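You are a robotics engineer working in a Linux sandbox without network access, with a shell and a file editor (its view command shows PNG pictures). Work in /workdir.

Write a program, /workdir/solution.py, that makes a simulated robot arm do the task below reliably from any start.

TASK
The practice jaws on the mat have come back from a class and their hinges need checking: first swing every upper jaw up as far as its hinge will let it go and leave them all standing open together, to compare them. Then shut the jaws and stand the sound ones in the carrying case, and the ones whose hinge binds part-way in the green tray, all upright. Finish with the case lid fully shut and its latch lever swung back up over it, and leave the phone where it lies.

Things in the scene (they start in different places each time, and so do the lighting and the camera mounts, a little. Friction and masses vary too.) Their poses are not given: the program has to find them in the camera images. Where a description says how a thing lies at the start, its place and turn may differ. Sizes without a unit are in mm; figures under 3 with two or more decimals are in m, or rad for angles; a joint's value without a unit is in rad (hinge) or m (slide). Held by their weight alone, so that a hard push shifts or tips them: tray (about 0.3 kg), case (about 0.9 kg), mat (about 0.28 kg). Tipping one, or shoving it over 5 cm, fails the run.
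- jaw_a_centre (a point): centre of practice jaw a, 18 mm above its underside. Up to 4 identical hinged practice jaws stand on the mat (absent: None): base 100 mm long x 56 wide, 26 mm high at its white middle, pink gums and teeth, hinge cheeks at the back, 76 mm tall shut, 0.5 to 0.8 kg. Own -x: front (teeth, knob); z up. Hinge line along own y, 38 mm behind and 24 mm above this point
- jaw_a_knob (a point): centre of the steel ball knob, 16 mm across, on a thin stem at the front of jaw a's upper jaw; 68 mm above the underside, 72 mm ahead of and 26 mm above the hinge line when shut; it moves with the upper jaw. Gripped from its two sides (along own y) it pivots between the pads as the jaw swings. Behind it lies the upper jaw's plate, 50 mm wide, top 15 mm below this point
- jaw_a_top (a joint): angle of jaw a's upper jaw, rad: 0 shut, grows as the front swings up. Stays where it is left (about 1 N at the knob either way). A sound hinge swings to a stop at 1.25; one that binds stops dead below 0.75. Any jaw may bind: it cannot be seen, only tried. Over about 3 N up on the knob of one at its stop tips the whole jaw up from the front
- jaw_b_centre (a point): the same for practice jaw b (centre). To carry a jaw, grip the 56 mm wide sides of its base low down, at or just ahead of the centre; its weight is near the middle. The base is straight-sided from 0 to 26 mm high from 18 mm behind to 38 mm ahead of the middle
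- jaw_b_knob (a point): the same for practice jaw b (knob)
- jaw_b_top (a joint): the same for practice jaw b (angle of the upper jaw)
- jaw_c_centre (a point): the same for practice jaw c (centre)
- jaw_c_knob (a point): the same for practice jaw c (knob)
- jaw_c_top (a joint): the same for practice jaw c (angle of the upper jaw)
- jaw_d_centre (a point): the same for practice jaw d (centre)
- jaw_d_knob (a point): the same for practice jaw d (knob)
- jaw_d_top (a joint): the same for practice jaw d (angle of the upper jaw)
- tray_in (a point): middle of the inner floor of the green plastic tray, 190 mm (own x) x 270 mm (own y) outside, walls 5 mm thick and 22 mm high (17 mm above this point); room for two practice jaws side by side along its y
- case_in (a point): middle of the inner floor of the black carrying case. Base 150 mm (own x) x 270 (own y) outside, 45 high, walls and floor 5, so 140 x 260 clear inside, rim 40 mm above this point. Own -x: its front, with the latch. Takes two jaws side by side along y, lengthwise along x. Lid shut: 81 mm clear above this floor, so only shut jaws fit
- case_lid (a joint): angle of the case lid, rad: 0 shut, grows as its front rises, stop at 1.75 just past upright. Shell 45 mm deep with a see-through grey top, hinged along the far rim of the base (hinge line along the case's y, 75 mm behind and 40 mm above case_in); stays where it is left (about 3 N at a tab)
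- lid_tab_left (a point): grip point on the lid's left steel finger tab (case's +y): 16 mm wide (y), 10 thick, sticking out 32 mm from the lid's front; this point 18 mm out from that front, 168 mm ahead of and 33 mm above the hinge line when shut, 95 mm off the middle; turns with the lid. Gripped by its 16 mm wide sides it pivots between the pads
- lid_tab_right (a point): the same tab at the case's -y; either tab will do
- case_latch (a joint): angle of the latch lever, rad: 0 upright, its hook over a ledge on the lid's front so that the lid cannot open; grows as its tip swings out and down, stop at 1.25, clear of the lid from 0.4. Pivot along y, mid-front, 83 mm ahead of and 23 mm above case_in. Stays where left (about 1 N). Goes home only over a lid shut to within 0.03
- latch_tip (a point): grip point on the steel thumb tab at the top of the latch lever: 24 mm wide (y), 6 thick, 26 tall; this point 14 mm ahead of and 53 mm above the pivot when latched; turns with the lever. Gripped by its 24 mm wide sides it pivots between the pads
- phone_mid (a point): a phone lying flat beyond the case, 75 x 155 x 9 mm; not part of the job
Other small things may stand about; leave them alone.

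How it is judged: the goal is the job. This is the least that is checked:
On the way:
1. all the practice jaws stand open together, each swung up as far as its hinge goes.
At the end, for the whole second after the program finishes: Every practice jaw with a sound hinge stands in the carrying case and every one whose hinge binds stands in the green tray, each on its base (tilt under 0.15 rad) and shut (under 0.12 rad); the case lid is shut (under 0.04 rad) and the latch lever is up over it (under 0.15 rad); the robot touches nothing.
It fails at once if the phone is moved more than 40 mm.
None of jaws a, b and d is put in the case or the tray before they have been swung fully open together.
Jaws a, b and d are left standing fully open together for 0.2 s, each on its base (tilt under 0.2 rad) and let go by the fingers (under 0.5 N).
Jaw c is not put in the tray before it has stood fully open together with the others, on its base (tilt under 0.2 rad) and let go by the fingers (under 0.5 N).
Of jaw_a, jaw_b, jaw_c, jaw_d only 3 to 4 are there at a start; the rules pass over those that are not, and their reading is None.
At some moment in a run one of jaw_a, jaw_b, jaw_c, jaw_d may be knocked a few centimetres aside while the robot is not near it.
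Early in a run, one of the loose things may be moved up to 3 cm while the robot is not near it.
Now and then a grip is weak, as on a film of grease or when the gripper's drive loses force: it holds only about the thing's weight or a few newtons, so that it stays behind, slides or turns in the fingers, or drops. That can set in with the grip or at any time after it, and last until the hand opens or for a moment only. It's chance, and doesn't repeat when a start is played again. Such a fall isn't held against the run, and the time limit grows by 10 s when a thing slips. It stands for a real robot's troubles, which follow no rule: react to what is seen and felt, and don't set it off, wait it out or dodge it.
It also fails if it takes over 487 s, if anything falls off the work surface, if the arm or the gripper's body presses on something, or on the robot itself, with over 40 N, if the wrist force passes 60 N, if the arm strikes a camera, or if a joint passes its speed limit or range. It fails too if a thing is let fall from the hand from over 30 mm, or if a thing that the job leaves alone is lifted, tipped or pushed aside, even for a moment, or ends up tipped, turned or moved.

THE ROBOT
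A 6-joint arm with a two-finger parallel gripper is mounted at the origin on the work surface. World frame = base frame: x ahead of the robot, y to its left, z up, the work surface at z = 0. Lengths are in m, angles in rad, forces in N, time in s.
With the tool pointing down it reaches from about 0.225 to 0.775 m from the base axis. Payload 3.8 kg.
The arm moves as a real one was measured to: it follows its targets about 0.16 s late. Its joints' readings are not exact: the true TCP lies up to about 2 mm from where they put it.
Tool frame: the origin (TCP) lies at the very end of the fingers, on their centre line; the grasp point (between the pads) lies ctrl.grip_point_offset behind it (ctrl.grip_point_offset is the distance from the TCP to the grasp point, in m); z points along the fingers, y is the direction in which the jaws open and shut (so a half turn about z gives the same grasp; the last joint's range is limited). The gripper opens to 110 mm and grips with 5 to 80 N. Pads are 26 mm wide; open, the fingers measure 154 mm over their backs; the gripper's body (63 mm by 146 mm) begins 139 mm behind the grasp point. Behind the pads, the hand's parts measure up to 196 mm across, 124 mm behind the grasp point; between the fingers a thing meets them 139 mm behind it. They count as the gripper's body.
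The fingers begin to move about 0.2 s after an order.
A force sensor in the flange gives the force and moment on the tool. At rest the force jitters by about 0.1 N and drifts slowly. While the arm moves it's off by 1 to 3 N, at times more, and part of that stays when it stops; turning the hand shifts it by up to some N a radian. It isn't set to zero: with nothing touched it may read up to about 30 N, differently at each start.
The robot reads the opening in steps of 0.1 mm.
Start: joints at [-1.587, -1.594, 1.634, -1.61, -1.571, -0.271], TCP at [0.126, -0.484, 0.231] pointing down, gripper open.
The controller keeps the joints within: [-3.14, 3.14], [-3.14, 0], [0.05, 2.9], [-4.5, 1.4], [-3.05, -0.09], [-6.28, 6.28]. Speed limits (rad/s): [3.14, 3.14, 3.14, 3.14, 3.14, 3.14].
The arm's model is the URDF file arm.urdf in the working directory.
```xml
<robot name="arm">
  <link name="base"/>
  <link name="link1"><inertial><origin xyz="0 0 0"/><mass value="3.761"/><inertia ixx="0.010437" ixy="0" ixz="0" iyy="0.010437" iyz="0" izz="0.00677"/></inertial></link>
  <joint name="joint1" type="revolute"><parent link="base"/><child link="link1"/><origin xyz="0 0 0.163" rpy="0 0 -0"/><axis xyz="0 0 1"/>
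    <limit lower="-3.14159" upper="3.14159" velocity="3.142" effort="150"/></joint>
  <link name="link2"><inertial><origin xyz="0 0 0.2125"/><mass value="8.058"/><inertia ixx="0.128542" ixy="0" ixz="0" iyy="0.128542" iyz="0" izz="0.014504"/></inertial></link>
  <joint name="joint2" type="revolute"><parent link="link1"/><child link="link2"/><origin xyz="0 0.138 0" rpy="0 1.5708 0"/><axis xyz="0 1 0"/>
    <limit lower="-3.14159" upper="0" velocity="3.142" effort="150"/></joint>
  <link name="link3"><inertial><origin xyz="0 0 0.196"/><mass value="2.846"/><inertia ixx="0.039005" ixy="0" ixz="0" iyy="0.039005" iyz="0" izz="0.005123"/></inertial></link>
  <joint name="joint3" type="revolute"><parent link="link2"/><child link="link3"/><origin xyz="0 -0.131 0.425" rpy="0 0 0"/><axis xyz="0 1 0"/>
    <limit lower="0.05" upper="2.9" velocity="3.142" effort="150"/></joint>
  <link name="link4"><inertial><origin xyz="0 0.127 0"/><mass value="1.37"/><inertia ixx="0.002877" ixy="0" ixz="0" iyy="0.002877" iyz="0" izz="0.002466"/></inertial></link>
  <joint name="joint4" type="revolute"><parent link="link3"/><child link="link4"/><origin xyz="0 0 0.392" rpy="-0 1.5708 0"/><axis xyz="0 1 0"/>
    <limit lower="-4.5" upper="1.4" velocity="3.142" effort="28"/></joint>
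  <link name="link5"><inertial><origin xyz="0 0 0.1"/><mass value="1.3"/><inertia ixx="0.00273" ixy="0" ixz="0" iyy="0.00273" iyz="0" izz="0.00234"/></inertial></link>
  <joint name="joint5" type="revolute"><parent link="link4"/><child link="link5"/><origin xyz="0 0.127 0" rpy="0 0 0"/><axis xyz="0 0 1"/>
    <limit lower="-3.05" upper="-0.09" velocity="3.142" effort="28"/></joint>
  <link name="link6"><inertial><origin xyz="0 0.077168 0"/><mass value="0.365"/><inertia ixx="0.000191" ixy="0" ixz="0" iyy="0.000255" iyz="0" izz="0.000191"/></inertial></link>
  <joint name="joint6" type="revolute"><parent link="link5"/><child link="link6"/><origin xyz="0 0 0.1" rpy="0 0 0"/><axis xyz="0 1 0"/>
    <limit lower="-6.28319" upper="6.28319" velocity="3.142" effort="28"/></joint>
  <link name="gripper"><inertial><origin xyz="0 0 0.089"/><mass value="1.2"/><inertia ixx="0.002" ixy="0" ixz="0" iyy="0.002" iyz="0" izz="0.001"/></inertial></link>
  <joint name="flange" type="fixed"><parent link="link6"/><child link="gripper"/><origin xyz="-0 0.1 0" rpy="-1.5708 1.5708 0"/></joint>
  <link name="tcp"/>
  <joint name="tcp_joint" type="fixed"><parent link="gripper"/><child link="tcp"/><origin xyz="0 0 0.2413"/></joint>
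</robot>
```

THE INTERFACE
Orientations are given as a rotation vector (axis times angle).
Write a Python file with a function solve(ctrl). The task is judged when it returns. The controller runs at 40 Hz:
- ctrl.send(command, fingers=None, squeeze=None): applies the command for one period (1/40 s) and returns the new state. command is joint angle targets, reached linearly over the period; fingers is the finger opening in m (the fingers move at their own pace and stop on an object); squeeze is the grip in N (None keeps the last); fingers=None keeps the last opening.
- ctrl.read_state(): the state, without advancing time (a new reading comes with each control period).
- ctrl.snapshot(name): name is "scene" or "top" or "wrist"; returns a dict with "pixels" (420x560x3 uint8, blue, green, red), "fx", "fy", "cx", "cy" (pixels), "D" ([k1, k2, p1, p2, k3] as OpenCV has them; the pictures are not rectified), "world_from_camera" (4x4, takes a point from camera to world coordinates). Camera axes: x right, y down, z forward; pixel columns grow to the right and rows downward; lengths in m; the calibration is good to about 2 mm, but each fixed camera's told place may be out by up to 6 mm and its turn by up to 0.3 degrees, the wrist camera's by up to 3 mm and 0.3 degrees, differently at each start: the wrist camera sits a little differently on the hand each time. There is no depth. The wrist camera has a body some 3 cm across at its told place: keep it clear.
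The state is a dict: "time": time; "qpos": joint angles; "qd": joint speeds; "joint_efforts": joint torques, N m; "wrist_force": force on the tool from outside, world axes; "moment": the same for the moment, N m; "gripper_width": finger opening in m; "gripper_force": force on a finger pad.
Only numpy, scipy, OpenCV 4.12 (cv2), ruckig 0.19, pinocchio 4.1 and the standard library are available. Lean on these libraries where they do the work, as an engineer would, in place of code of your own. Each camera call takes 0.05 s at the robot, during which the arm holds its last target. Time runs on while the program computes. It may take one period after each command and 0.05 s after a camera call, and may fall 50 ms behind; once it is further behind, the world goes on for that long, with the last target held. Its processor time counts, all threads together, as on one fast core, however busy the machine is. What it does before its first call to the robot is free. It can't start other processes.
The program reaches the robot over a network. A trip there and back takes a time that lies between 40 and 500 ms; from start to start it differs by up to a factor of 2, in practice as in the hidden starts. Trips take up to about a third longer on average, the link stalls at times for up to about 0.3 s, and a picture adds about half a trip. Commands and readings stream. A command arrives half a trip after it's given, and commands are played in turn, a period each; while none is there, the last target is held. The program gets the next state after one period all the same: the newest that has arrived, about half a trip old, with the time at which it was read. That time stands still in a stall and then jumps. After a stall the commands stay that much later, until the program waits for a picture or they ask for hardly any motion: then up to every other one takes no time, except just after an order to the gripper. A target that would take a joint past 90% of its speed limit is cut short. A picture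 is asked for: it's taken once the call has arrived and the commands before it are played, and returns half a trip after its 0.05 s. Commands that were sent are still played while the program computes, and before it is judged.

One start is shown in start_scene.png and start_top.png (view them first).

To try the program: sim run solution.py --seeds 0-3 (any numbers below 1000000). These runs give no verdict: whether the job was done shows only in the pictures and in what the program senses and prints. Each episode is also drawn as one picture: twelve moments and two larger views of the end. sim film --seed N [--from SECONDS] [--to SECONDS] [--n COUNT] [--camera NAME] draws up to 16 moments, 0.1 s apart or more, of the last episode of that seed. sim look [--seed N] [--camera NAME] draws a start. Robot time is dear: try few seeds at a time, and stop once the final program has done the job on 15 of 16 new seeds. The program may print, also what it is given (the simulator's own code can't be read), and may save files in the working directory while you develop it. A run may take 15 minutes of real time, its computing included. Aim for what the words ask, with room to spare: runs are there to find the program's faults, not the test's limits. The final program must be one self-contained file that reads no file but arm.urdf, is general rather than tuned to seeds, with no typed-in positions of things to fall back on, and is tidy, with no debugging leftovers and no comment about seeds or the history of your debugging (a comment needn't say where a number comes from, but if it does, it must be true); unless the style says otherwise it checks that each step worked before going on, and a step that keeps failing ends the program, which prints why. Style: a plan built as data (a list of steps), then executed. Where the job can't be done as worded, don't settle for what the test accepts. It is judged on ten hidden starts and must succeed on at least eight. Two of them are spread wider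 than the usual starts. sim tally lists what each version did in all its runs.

View /workdir/start_scene.png

View /workdir/start_top.png

```bash
cd /workdir; ls -la; sim --help; sim run --help; sim look --help; sim film --help; nproc; python3 -V; cat arm.urdf | head -5
```

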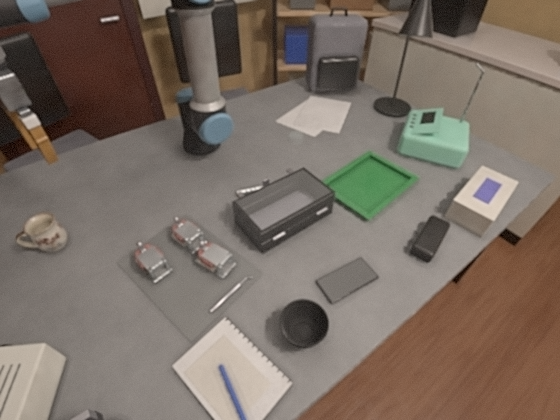

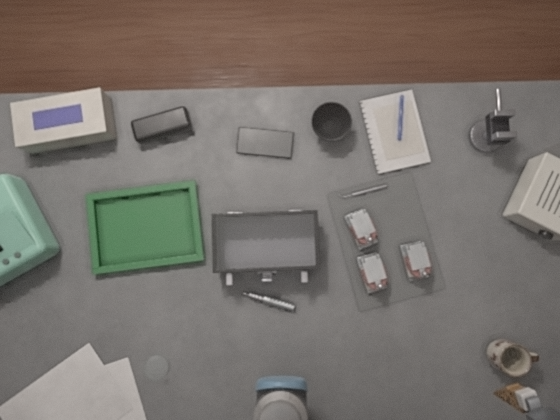

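```text
total 620
drwxr-xr-x  3 agent agent   4096 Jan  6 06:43 .
drwxr-xr-x 23 root  root    4096 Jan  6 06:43 ..
-rw-r--r--  1 agent agent   2853 Jan  1  1970 arm.urdf
drwxr-xr-x  2 agent agent   4096 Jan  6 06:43 pics
-rw-r--r--  1 agent agent 329990 Jan  1  1970 start_scene.png
-rw-r--r--  1 agent agent 284953 Jan  1  1970 start_top.png
usage: sim [-h] {run,look,film,tally} ...

positional arguments:
  {run,look,film,tally}

options:
  -h, --help            show this help message and exit
usage: sim run [-h] [--seeds SEEDS] [--film] program

positional arguments:
  program

options:
  -h, --help     show this help message and exit
  --seeds SEEDS
  --film
usage: sim look [-h] [--seed SEED] [--camera CAMERA]

options:
  -h, --help       show this help message and exit
  --seed SEED
  --camera CAMERA
usage: sim film [-h] [--seed SEED] [--from START] [--to STOP] [--n N]
                [--camera CAMERA]

options:
  -h, --help       show this help message and exit
  --seed SEED
  --from START
  --to STOP
  --n N
  --camera CAMERA
4
Python 3.13.15
<robot name="arm">
  <link name="base"/>
  <link name="link1"><inertial><origin xyz="0 0 0"/><mass value="3.761"/><inertia ixx="0.010437" ixy="0" ixz="0" iyy="0.010437" iyz="0" izz="0.00677"/></inertial></link>
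  <joint name="joint1" type="revolute"><parent link="base"/><child link="link1"/><origin xyz="0 0 0.163" rpy="0 0 -0"/><axis xyz="0 0 1"/>
    <limit lower="-3.14159" upper="3.14159" velocity="3.142" effort="150"/></joint>
```

```bash
cd /workdir; ls pics; for s in 0 1 2 3 4 5; do sim look --seed $s --camera top; done; sim look --seed 0 --camera wrist; sim look --seed 0; ls pics; sim tally; python3 -c "import cv2,scipy,pinocchio,ruckig;print(cv2.__version__,scipy.__version__)"; python3 -c "import matplotlib"; python3 -c "import mujoco"
```

```text
picture: /workdir/pics/look_1.png
picture: /workdir/pics/look_2.png
picture: /workdir/pics/look_3.png
picture: /workdir/pics/look_4.png
picture: /workdir/pics/look_5.png
picture: /workdir/pics/look_6.png
picture: /workdir/pics/look_7.png
picture: /workdir/pics/look_8.png
look_1.png
look_2.png
look_3.png
look_4.png
look_5.png
look_6.png
look_7.png
look_8.png
no runs yet
4.12.0 1.16.1
Traceback (most recent call last):
  File "<string>", line 1, in <module>
    import matplotlib
ModuleNotFoundError: No module named 'matplotlib'
```

```bash
cd /workdir; python3 -c "
import cv2,numpy as np
im=[cv2.imread(f'pics/look_{i}.png') for i in range(1,9)]
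print([i.shape for i in im])
cv2.imwrite('m.png',np.vstack([np.hstack(im[0:3]),np.hstack(im[3:6])]))
cv2.imwrite('m2.png',np.hstack(im[6:8]))
"
```

View /workdir/m.png

View /workdir/m2.png

```text
[(420, 560, 3), (420, 560, 3), (420, 560, 3), (420, 560, 3), (420, 560, 3), (420, 560, 3), (420, 560, 3), (420, 560, 3)]
```

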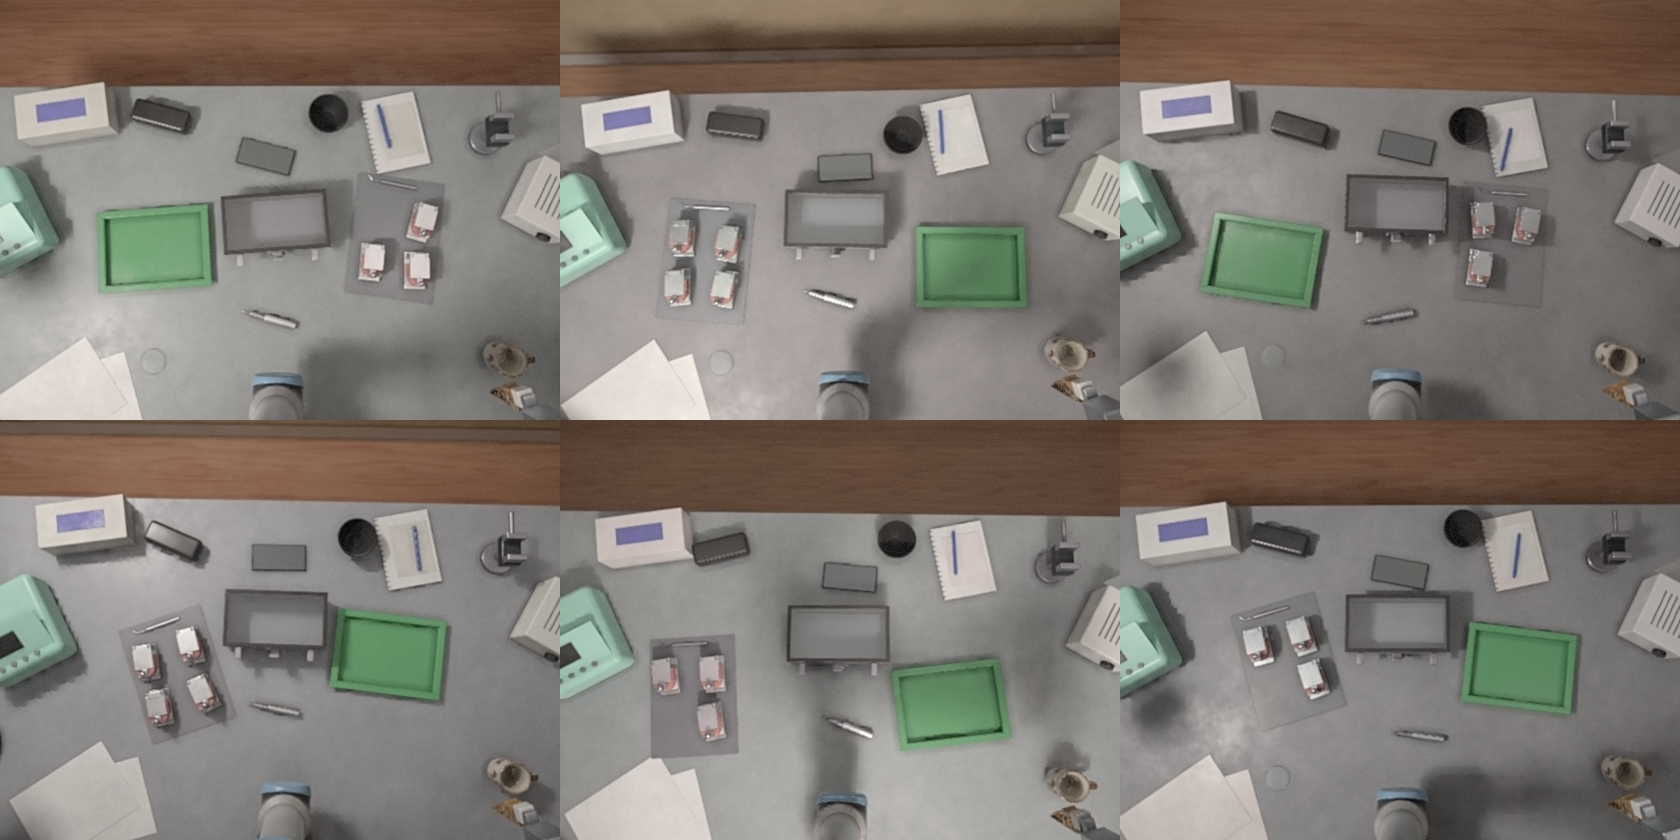

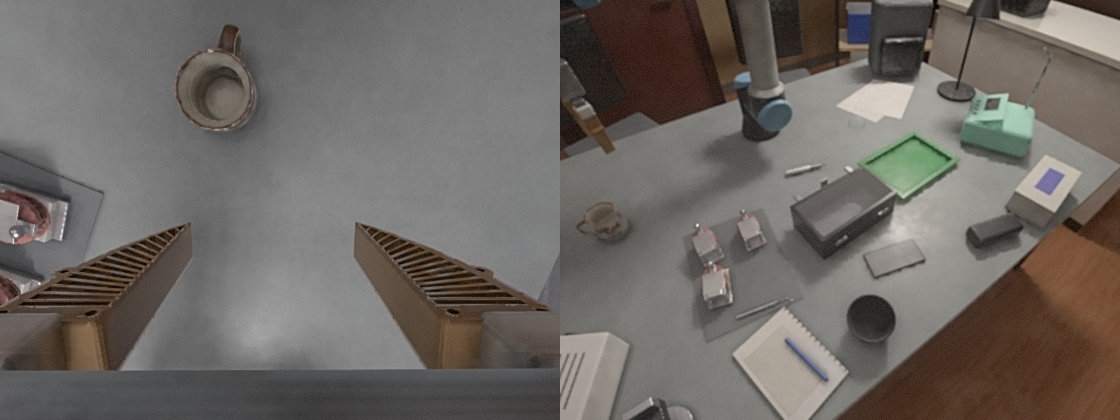

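```bash
cd /workdir; mkdir -p dev data; cat > dev/survey.py <<'E'
import numpy as np, pinocchio as pin, pickle, time
np.set_printoptions(precision=4,suppress=True)
M=pin.buildModelFromUrdf('arm.urdf');Dt=M.createData();F=M.getFrameId('tcp')
def fk(q):
    pin.framesForwardKinematics(M,Dt,np.array(q));return Dt.oMf[F].homogeneous.copy()
def ik(T,q):
    q=np.array(q,float)
    for i in range(100):
        C=fk(q);e=np.r_[T[:3,3]-C[:3,3],pin.log3(T[:3,:3]@C[:3,:3].T)]
        if abs(e).max()<1e-6:break
        J=pin.computeFrameJacobian(M,Dt,q,F,pin.LOCAL_WORLD_ALIGNED)
        d=np.linalg.solve(J.T@J+1e-5*np.eye(6),J.T@e);q+=d*min(1,.3/abs(d).max())
    return q
def solve(ctrl):
    s=ctrl.read_state();print(s,ctrl.grip_point_offset,[a for a in dir(ctrl) if a[0]!='_'])
    q=np.array(s['qpos']);T0=fk(q);print(T0)
    out=[]
    def snap(n):
        t=ctrl.read_state()['time'];p=ctrl.snapshot(n);s=ctrl.read_state();p['name']=n;p['q']=s['qpos'];p['T']=fk(s['qpos']);out.append(p);print(n,t,s['time'],s['wrist_force'],s['gripper_width']);return p
    for n in('scene','top','wrist'):
        p=snap(n);print({k:v for k,v in p.items() if k!='pixels'})
    print(np.linalg.inv(T0)@p['world_from_camera'])
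    def go(x,y,z,R):
        nonlocal q
        T=np.eye(4);T[:3,:3]=R;T[:3,3]=x,y,z
        q1=ik(T,q);n=int(40*max(.8,abs(q1-q).max()*1.6))
        for i in range(1,n+1):
            u=i/n;ctrl.send(q+(q1-q)*(10*u**3-15*u**4+6*u**5))
        q=q1
        for i in range(16):ctrl.send(q)
        print(q)
    cam=(np.linalg.inv(T0)@p['world_from_camera'])[:3,3]
    for sg in(1,):
        sx=np.sign(cam[0])
        R=np.array([[sx,0,0],[0,-sx,0],[0,0,-1.]])
        for x,y,z in[(.42,-.3,.23),(.38,-.3,.14),(.48,-.3,.14),(.40,0,.23),(.38,0,.14),(.42,.3,.23),(.38,.3,.14)]:
            go(x,y,z,R);snap('wrist')
    pickle.dump(out,open('data/survey_%d.pkl'%(time.time()%1e6),'wb'))
E
sim run dev/survey.py --seeds 0; ls data
```

```text
seed 0: ran (17.8 s)
  peaks (forces smoothed over 0.04 s; joint_speed as a share of its limit): {'wrist_N': 4.14, 'joint_speed': 0.36}
  printed:
    {'time': 0.0, 'qpos': array([-1.5873, -1.5943,  1.6339, -1.6103, -1.5708, -0.2714]), 'qd': array([ 0.0004, -0.0003, -0.0004, -0.0004, -0.0002, -0.0001]), 'joint_efforts': array([  0.0291, -23.3451, -24.5584,  -2.8491,  -0.0046,   0.014 ]), 'wrist_force': array([  4.6848,   8.5282, -14.2544]), 'moment': array([ 0.2882, -0.2981, -0.0824]), 'gripper_force': 0.0, 'gripper_width': 0.110514} 0.0189 ['MotionError', 'grip_point_offset', 'read_state', 'send', 'snapshot']
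    [[-0.2521  0.9677  0.      0.126 ]
     [ 0.9677  0.2521  0.0001 -0.4838]
     [ 0.0001  0.     -1.      0.2311]
     [ 0.      0.      0.      1.    ]]
    scene 0.0 0.5167 [  5.0074   8.3237 -14.3005] 0.110514
    {'fx': 301.6404804485925, 'fy': 301.6404804485925, 'cx': 280.903032881212, 'cy': 207.39797818058113, 'D': array([-0.0458,  0.    ,  0.    ,  0.    ,  0.    ]), 'world_from_camera': array([[ 0.584 ,  0.6132, -0.5319,  1.0177],
           [ 0.8117, -0.439 ,  0.3852, -0.3402],
           [ 0.0027, -0.6567, -0.7541,  0.7162],
           [ 0.    ,  0.    ,  0.    ,  1.    ]]), 'name': 'scene', 'q': array([-1.5873, -1.5943,  1.6339, -1.6103, -1.5708, -0.2713]), 'T': array([[-0.2521,  0.9677, -0.    ,  0.126 ],
           [ 0.9677,  0.2521,  0.0001, -0.4838],
           [ 0.0001,  0.    , -1.    ,  0.2311],
           [ 0.    ,  0.    ,  0.    ,  1.    ]])}
    top 0.5167 1.3 [  4.869    8.3698 -14.2615] 0.110514
    {'fx': 442.8070222542043, 'fy': 442.8070222542043, 'cx': 287.05632017819977, 'cy': 217.67967123641796, 'D': array([-0.0059,  0.    ,  0.    ,  0.    ,  0.    ]), 'world_from_camera': array([[-0.0073, -0.9942,  0.1076,  0.4536],
           [-1.    ,  0.0071, -0.0028, -0.0224],
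           [ 0.002 , -0.1076, -0.9942,  1.2129],
           [ 0.    ,  0.    ,  0.    ,  1.    ]]), 'name': 'top', 'q': array([-1.5873, -1.5943,  1.6338, -1.6103, -1.5708, -0.2713]), 'T': array([[-0.252 ,  0.9677,  0.    ,  0.126 ],
           [ 0.9677,  0.252 ,  0.    , -0.4839],
           [ 0.    ,  0.    , -1.    ,  0.2311],
           [ 0.    ,  0.    ,  0.    ,  1.    ]])}
    wrist 1.3 1.9833 [  4.8868   8.2654 -14.3684] 0.110514
    {'fx': 338.5108535559628, 'fy': 338.5108535559628, 'cx': 274.6357872380415, 'cy': 205.84721239614348, 'D': array([-0.0053,  0.    ,  0.    ,  0.    ,  0.    ]), 'world_from_camera': array([[-0.9677, -0.2466, -0.0526,  0.1416],
           [-0.2521,  0.9463,  0.2022, -0.5512],
           [-0.0001,  0.209 , -0.9779,  0.4519],
           [ 0.    ,  0.    ,  0.    ,  1.    ]]), 'name': 'wrist', 'q': array([-1.5874, -1.5943,  1.6338, -1.6103, -1.5708, -0.2713]), 'T': array([[-0.2519,  0.9677, -0.    ,  0.126 ],
           [ 0.9677,  0.2519,  0.    , -0.4839],
           [ 0.    , -0.    , -1.    ,  0.2311],
           [ 0.    ,  0.    ,  0.    ,  1.    ]])}
    [[-0.      0.9779  0.2089 -0.0691]
     [-1.     -0.0001  0.0001 -0.0019]
     [ 0.0001 -0.2089  0.9779 -0.2208]
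     [ 0.      0.      0.      1.    ]]
    [-0.8829 -1.5548  1.5973 -1.6133 -1.5708 -0.8829]
    wrist 3.575 4.3083 [ -5.0995   3.8661 -14.7878] 0.110514
    [-0.9487 -1.5991  1.8743 -1.846  -1.5708 -0.9487]
    wrist 5.425 6.225 [ -4.6499   4.1446 -14.7803] 0.110514
    [-0.7976 -1.4027  1.6625 -1.8306 -1.5708 -0.7976]
    wrist 7.4333 8.125 [ -4.6995   4.2784 -14.574 ] 0.110514
    [-0.3416 -1.8451  1.8472 -1.5729 -1.5708 -0.3416]
    wrist 9.3167 10.0417 [ -4.9053   3.0597 -13.9192] 0.110514
    [-0.3604 -1.8731  2.098  -1.7957 -1.5708 -0.3604]
    wrist 11.2 12.0 [ -4.4139   4.1294 -14.0098] 0.110514
    [ 0.3576 -1.5548  1.5973 -1.6133 -1.5708  0.3576]
    wrist 13.4833 14.3167 [ -5.3625   4.3557 -14.0386] 0.110514
    [ 0.3879 -1.5991  1.8743 -1.846  -1.5708  0.3879]
    wrist 15.4833 16.2167 [ -5.1678   4.5259 -14.1187] 0.110514
seed 0 drawn, picture: /workdir/pics/film_1_0.png
1 run
survey_217970.pkl
```

```bash
cd /workdir; python3 -c "
import cv2,numpy as np,pickle,glob
o=pickle.load(open(glob.glob('data/survey*')[0],'rb'))
im=[cv2.resize(p['pixels'],None,fx=1.6,fy=1.6,interpolation=cv2.INTER_CUBIC) for p in o[3:]]
cv2.imwrite('m.png',np.vstack([np.hstack(im[0:2]),np.hstack(im[2:4])]))
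cv2.imwrite('m2.png',np.vstack([np.hstack(im[4:6]),np.hstack([im[6],cv2.resize(o[1]['pixels'][150:330,210:450],(896,672),interpolation=cv2.INTER_CUBIC)])]))
"
```

View /workdir/m.png

View /workdir/m2.png

View /workdir/pics/film_1_0.png

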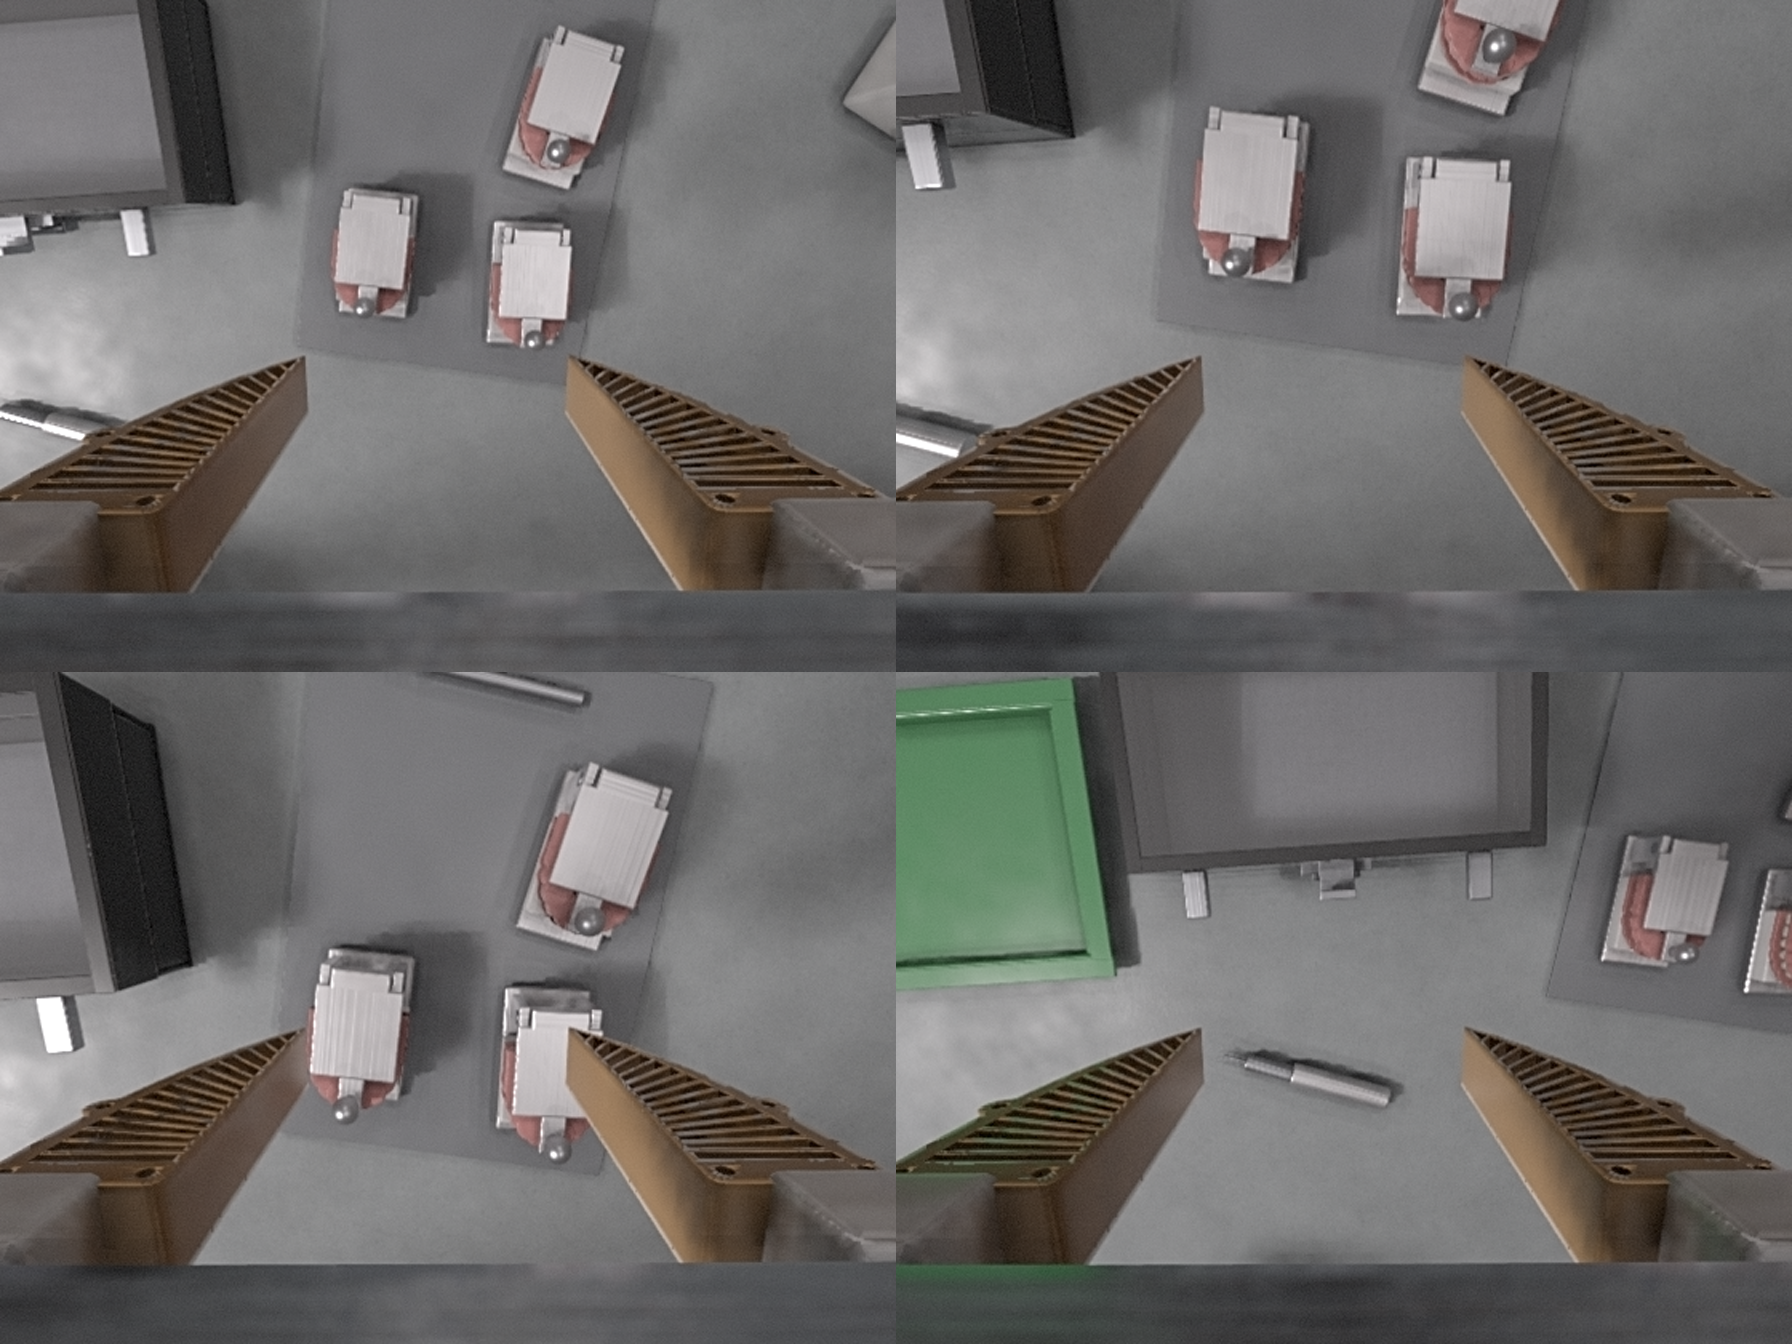

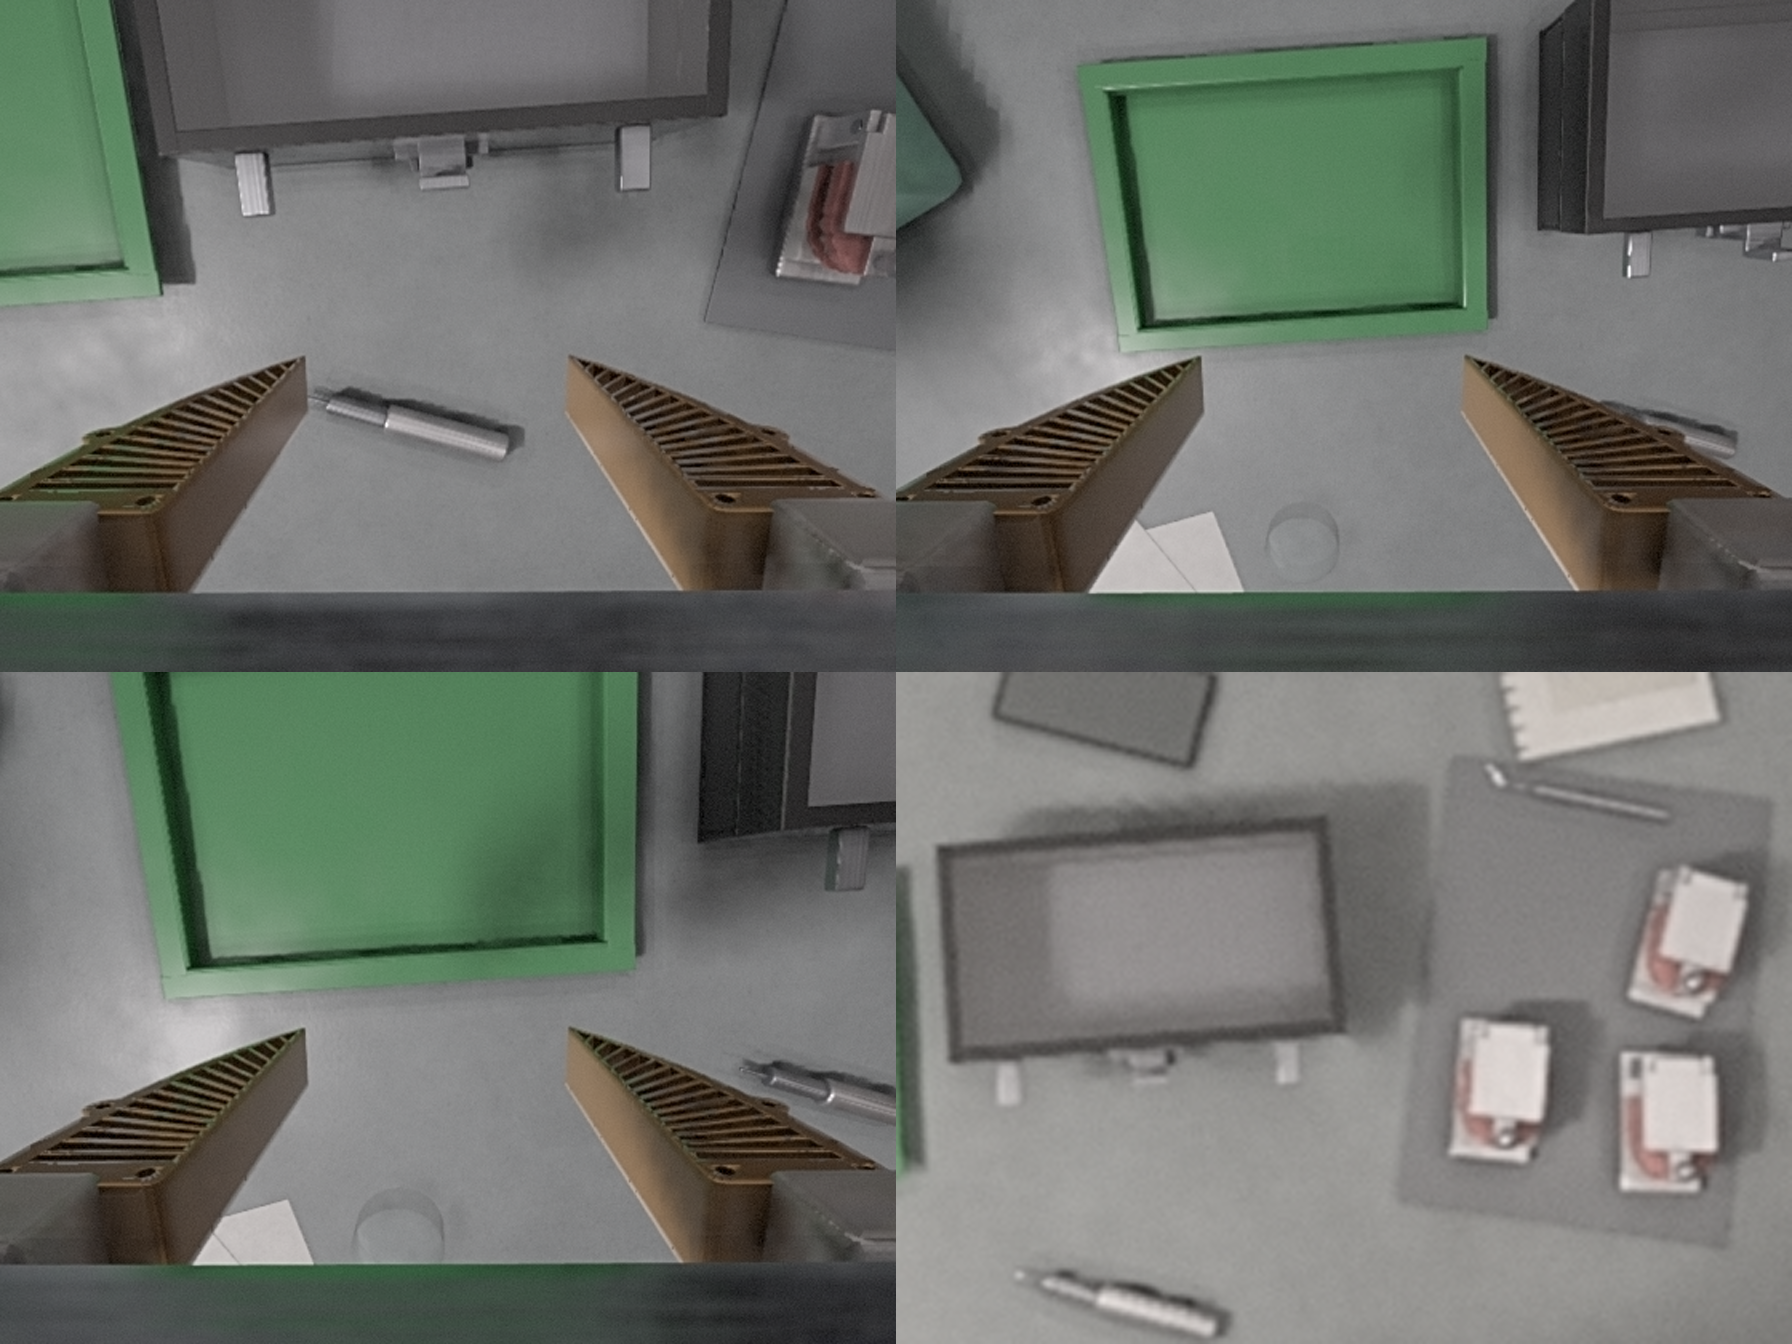

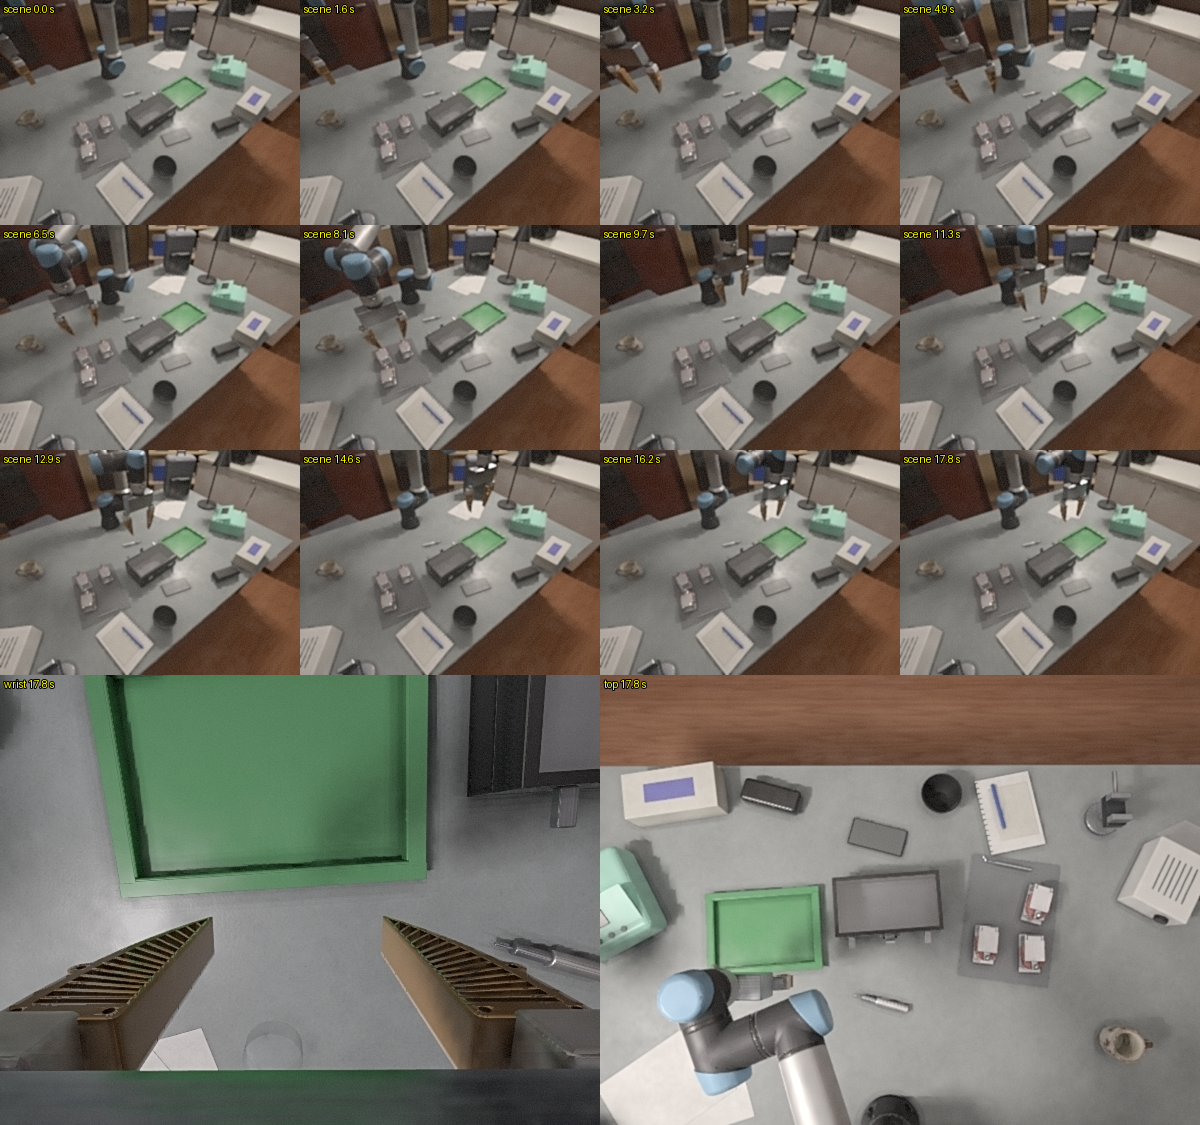

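```bash
cd /workdir; cat > dev/vt.py <<'E'
import cv2,numpy as np,pickle,glob
np.set_printoptions(precision=4,suppress=True,linewidth=150)
def proj(p,P):
    T=np.linalg.inv(p['world_from_camera']);c=np.asarray(P)@T[:3,:3].T+T[:3,3]
    x=c[...,:2]/c[...,2:];x=x*(1+p['D'][0]*(x**2).sum(-1,keepdims=True))
    return x*[p['fx'],p['fy']]+[p['cx'],p['cy']]
def ortho(p,x,y,z,yaw=0,hx=.07,hy=.05,res=.0002,grid=True):
    u=np.arange(hx,-hx,-res);v=np.arange(hy,-hy,-res);V,U=np.meshgrid(v,u)
    c,s=np.cos(yaw),np.sin(yaw)
    uv=proj(p,np.stack([x+c*U-s*V,y+s*U+c*V,0*U+z],-1)).astype('f4')
    im=cv2.remap(p['pixels'],uv[...,0],uv[...,1],cv2.INTER_CUBIC)
    if grid:
        for a in np.arange(-.3,.3,.01):
            for b in np.arange(-.3,.3,.01):
                cv2.circle(im,(int(round((hy-b)/res)),int(round((hx-a)/res))),2 if abs(a)<1e-6 or abs(b)<1e-6 else 1,(0,255,255),-1)
    return im
E
python3 -c "
import sys;sys.path.insert(0,'dev')
from vt import *
o=pickle.load(open(glob.glob('data/survey*')[0],'rb'))
cv2.imwrite('m.png',np.hstack([ortho(o[i],.47,-.32,.056,0,.14,.12,.0004) for i in (3,4,5)]))
cv2.imwrite('m2.png',np.vstack([ortho(o[i],.48,0.0,.09,0,.07,.17,.0003) for i in (6,7)]))
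"
```

View /workdir/m.png

View /workdir/m2.png

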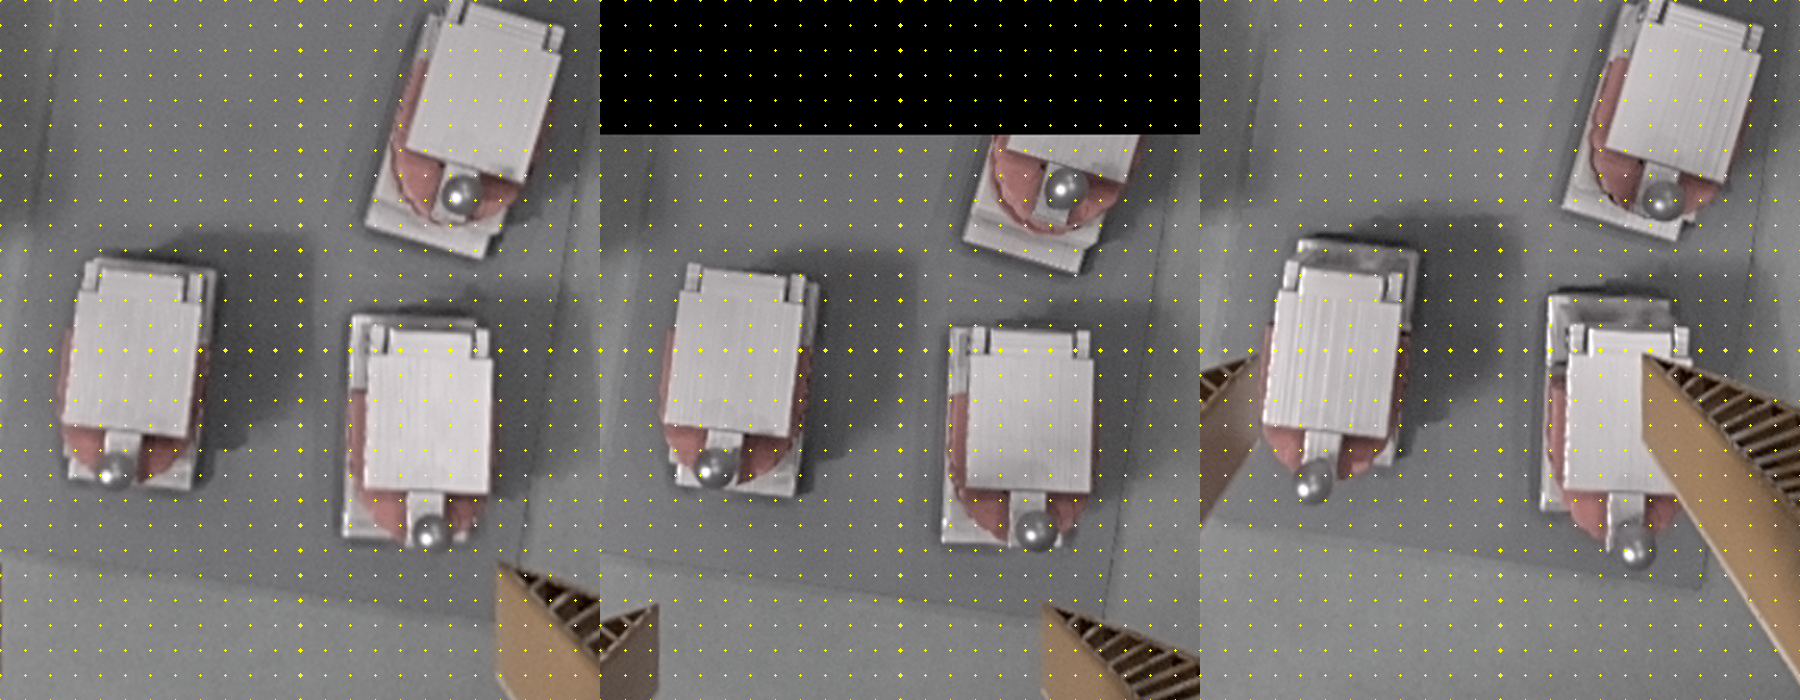

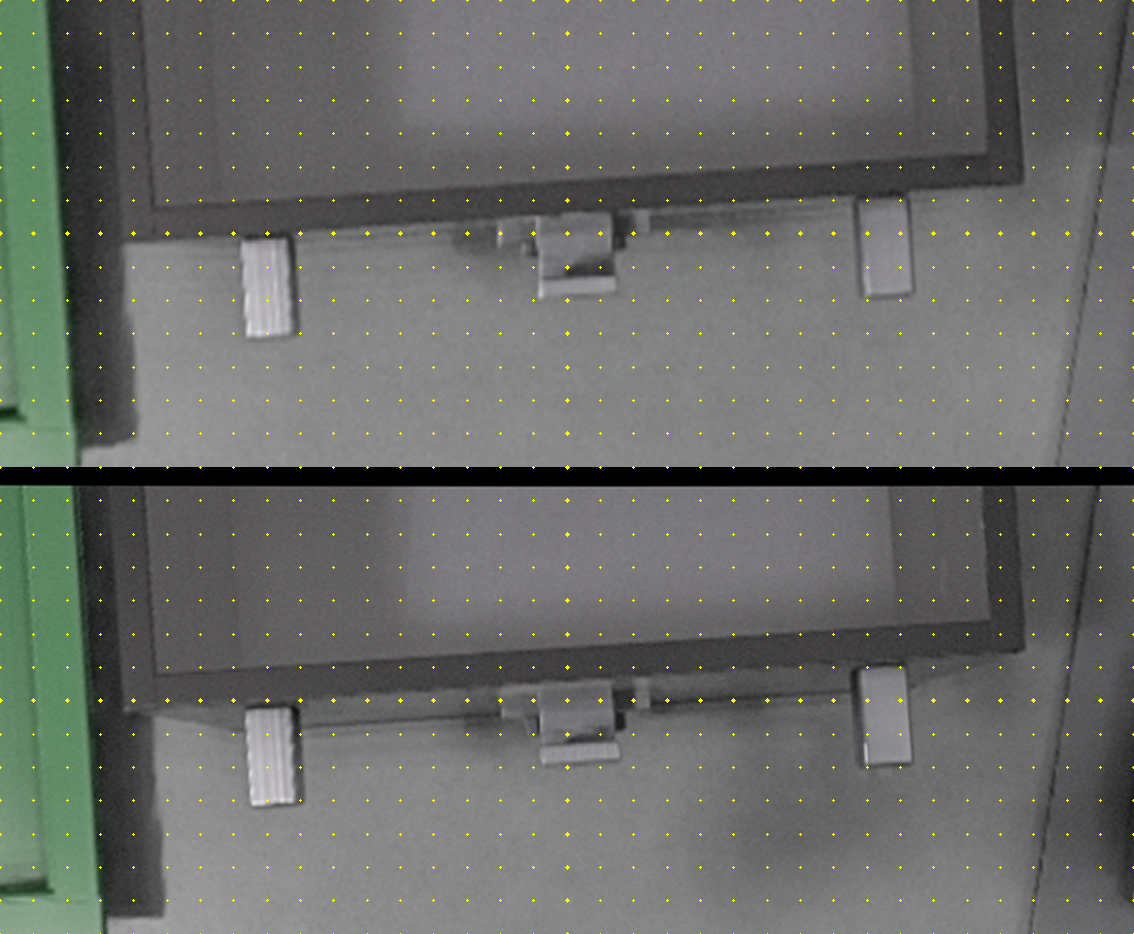

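```bash
cd /workdir; cat > dev/exp1.py <<'E'
import numpy as np, pinocchio as pin, pickle, time
np.set_printoptions(precision=4,suppress=True)
M=pin.buildModelFromUrdf('arm.urdf');Dt=M.createData();F=M.getFrameId('tcp')
def fk(q):
    pin.framesForwardKinematics(M,Dt,np.array(q));return Dt.oMf[F].homogeneous.copy()
def ik(T,q):
    q=np.array(q,float)
    for i in range(100):
        C=fk(q);e=np.r_[T[:3,3]-C[:3,3],pin.log3(T[:3,:3]@C[:3,:3].T)]
        if abs(e).max()<1e-6:break
        J=pin.computeFrameJacobian(M,Dt,q,F,pin.LOCAL_WORLD_ALIGNED)
        d=np.linalg.solve(J.T@J+1e-5*np.eye(6),J.T@e);q+=d*min(1,.3/abs(d).max())
    return q
def pose(p,yaw,tilt=0):
    T=np.eye(4);T[:3,:3]=pin.exp3(np.array([0,0,yaw]))@pin.exp3(np.array([0,tilt,0.]))@np.diag([-1.,1,-1]);T[:3,3]=p;return T
def solve(ctrl):
    s=ctrl.read_state();q=np.array(s['qpos']);out=[];log=[];tag=['']
    def send(qq,**k):
        nonlocal q,s
        q=qq;s=ctrl.send(q,**k);log.append(dict(s,tag=tag[0],p=fk(s['qpos'])[:3,3],pc=fk(q)[:3,3]))
    def hold(t,**k):
        for i in range(int(t*40)):send(q,**(k if i==0 else {}))
    def snap(n,lab):
        hold(.35);p=ctrl.snapshot(n);p['lab']=lab;p['T']=fk(q);p['w']=s['gripper_width'];out.append(p)
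    def go(T,t=None,**k):
        q0=q;q1=ik(T,q);n=int(40*(t or max(.8,abs(q1-q).max()*1.5)))
        for i in range(1,n+1):
            u=i/n;send(q0+(q1-q0)*(10*u**3-15*u**4+6*u**5),**(k if i==1 else {}))
    def arc(f,a0,a1,v,stop=None):
        n=int(abs(a1-a0)/v*40)
        for i in range(1,n+1):
            a=a0+(a1-a0)*i/n;send(ik(f(a),q))
            if stop and stop(a):return a
        return a1
    up=np.array([0,0,1.])
    try:
      go(pose([.42,-.3,.2],0));snap('wrist','all')
      for j,(kx,ky,yaw,v) in enumerate([(.5306,-.3825,-.28,.15),(.3994,-.3704,-.03,.3),(.4241,-.2475,-.09,.08)]):
        ex=np.array([np.cos(yaw),np.sin(yaw),0]);H=np.array([kx,ky,.045])+.072*ex;dy=np.array([0,-.001,0])
        f=lambda a:pose(H+dy+.07655*(-np.cos(a+.3466)*ex+np.sin(a+.3466)*up)-.008*up,yaw)
        tag[0]='move';go(pose(f(0)[:3,3]+.06*up-.03*ex,yaw),fingers=.04,squeeze=5);snap('wrist',f'j{j}pre')
        go(pose(f(0)[:3,3]+.03*up,yaw));go(f(0));snap('wrist',f'j{j}at');tag[0]=f'j{j}';hold(1.5,fingers=0.,squeeze=5)
        print(s['gripper_width'],s['gripper_force'])
        ref=[]
        def stop(a):
            d=log[-1]['p']+.008*up-H;am=np.arctan2(d[2],-d@ex);t=np.sin(am)*ex+np.cos(am)*up
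            ref.append((am-.3466,-(s['wrist_force']-F0)@t))
            return len(ref)>10 and min(r[1] for r in ref[-8:])>3.0
        F0=s['wrist_force'].copy()
        a=arc(f,0,1.36,v,stop);hold(1);print(j,a,ref[-8]);snap('wrist',f'j{j}over');snap('scene',f'j{j}over')
        b=min(ref[-8][0],1.25);arc(f,a,b,.15);hold(1);hold(1,fingers=.04);tag[0]='move'
        go(pose(f(b)[:3,3]+.05*up,yaw));go(pose(H*[1,1,0]+[0,0,.15]-.11*ex,yaw),fingers=.11);snap('wrist',f'j{j}open')
        go(pose(H*[1,1,0]+[0,0,.15]-.04*ex,yaw));snap('wrist',f'j{j}open2')
      snap('scene','open')
      go(pose([.40,-.30,.16],1.3,-.6),2);snap('wrist','side')
      go(pose([.36,-.30,.2],0,-.7),2);snap('wrist','front')
      yaw=.0668;ex=np.array([np.cos(yaw),np.sin(yaw),0]);ey=np.cross(up,ex);C=np.array([.5609,.0018,0])
      go(pose([.46,0,.2],yaw),2);snap('wrist','case')
      go(pose([.44,0.03,.13],1.2,-.6),2);snap('wrist','caseside')
      go(pose([.43,0,.15],yaw),2,fingers=.05)
      H=C-.083*ex+.028*up;f=lambda a:pose(H+.0548*(-np.sin(a+.258)*ex+np.cos(a+.258)*up)-.002*ex-.008*up,yaw)
      go(pose(f(0)[:3,3]+.04*up,yaw));go(f(0));tag[0]='latch';hold(1.5,fingers=0.,squeeze=8);print(s['gripper_width'])
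      arc(f,0,.8,.5);hold(1);hold(1,fingers=.05);tag[0]='move';go(pose(f(.8)[:3,3]+.1*up,yaw));snap('wrist','latchopen')
      H=C+.075*ex+.045*up-.095*ey;f=lambda a:pose(H+.175*(-np.cos(a+.19)*ex+np.sin(a+.19)*up)-.008*up,yaw)
      go(pose(f(0)[:3,3]+.05*up,yaw),fingers=.04);go(f(0));tag[0]='lid';hold(1.5,fingers=0.,squeeze=10);print(s['gripper_width'])
      arc(f,0,1.66,.4);hold(1);hold(1,fingers=.04);tag[0]='move';go(pose(f(1.66)[:3,3]+.05*up,yaw))
      go(pose([.55,0,.26],yaw),fingers=.11);snap('wrist','lidopen');go(pose([.46,0,.22],yaw));snap('wrist','lidopen2')
      go(pose([.42,0,.15],yaw));snap('wrist','lidopen3');go(pose([.3,-.2,.25],0));snap('top','lidopen');snap('scene','lidopen')
    finally:
      pickle.dump((out,log),open('data/exp1.pkl','wb'))
E
sim run dev/exp1.py --seeds 0
```

```text
seed 0: ran (115.66 s, 0.07 s of it while the program computed)
  peaks (forces smoothed over 0.04 s; joint_speed as a share of its limit): {'wrist_N': 8.82, 'joint_speed': 0.55}
  printed:
    0.012995 4.999982211738825
    0 0.841546961325967 (np.float64(0.6984617809036078), np.float64(3.330206558305348))
    0.012995 4.999994281679392
    1 1.36 (np.float64(1.0808655592557481), np.float64(0.8981123505197486))
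    0.012995 5.000038146972656
    2 0.6040000000000001 (np.float64(0.5206633095554526), np.float64(3.0830002313757388))
    0.021922
    0.014012
seed 0 drawn, picture: /workdir/pics/film_2_0.png
1 run
```

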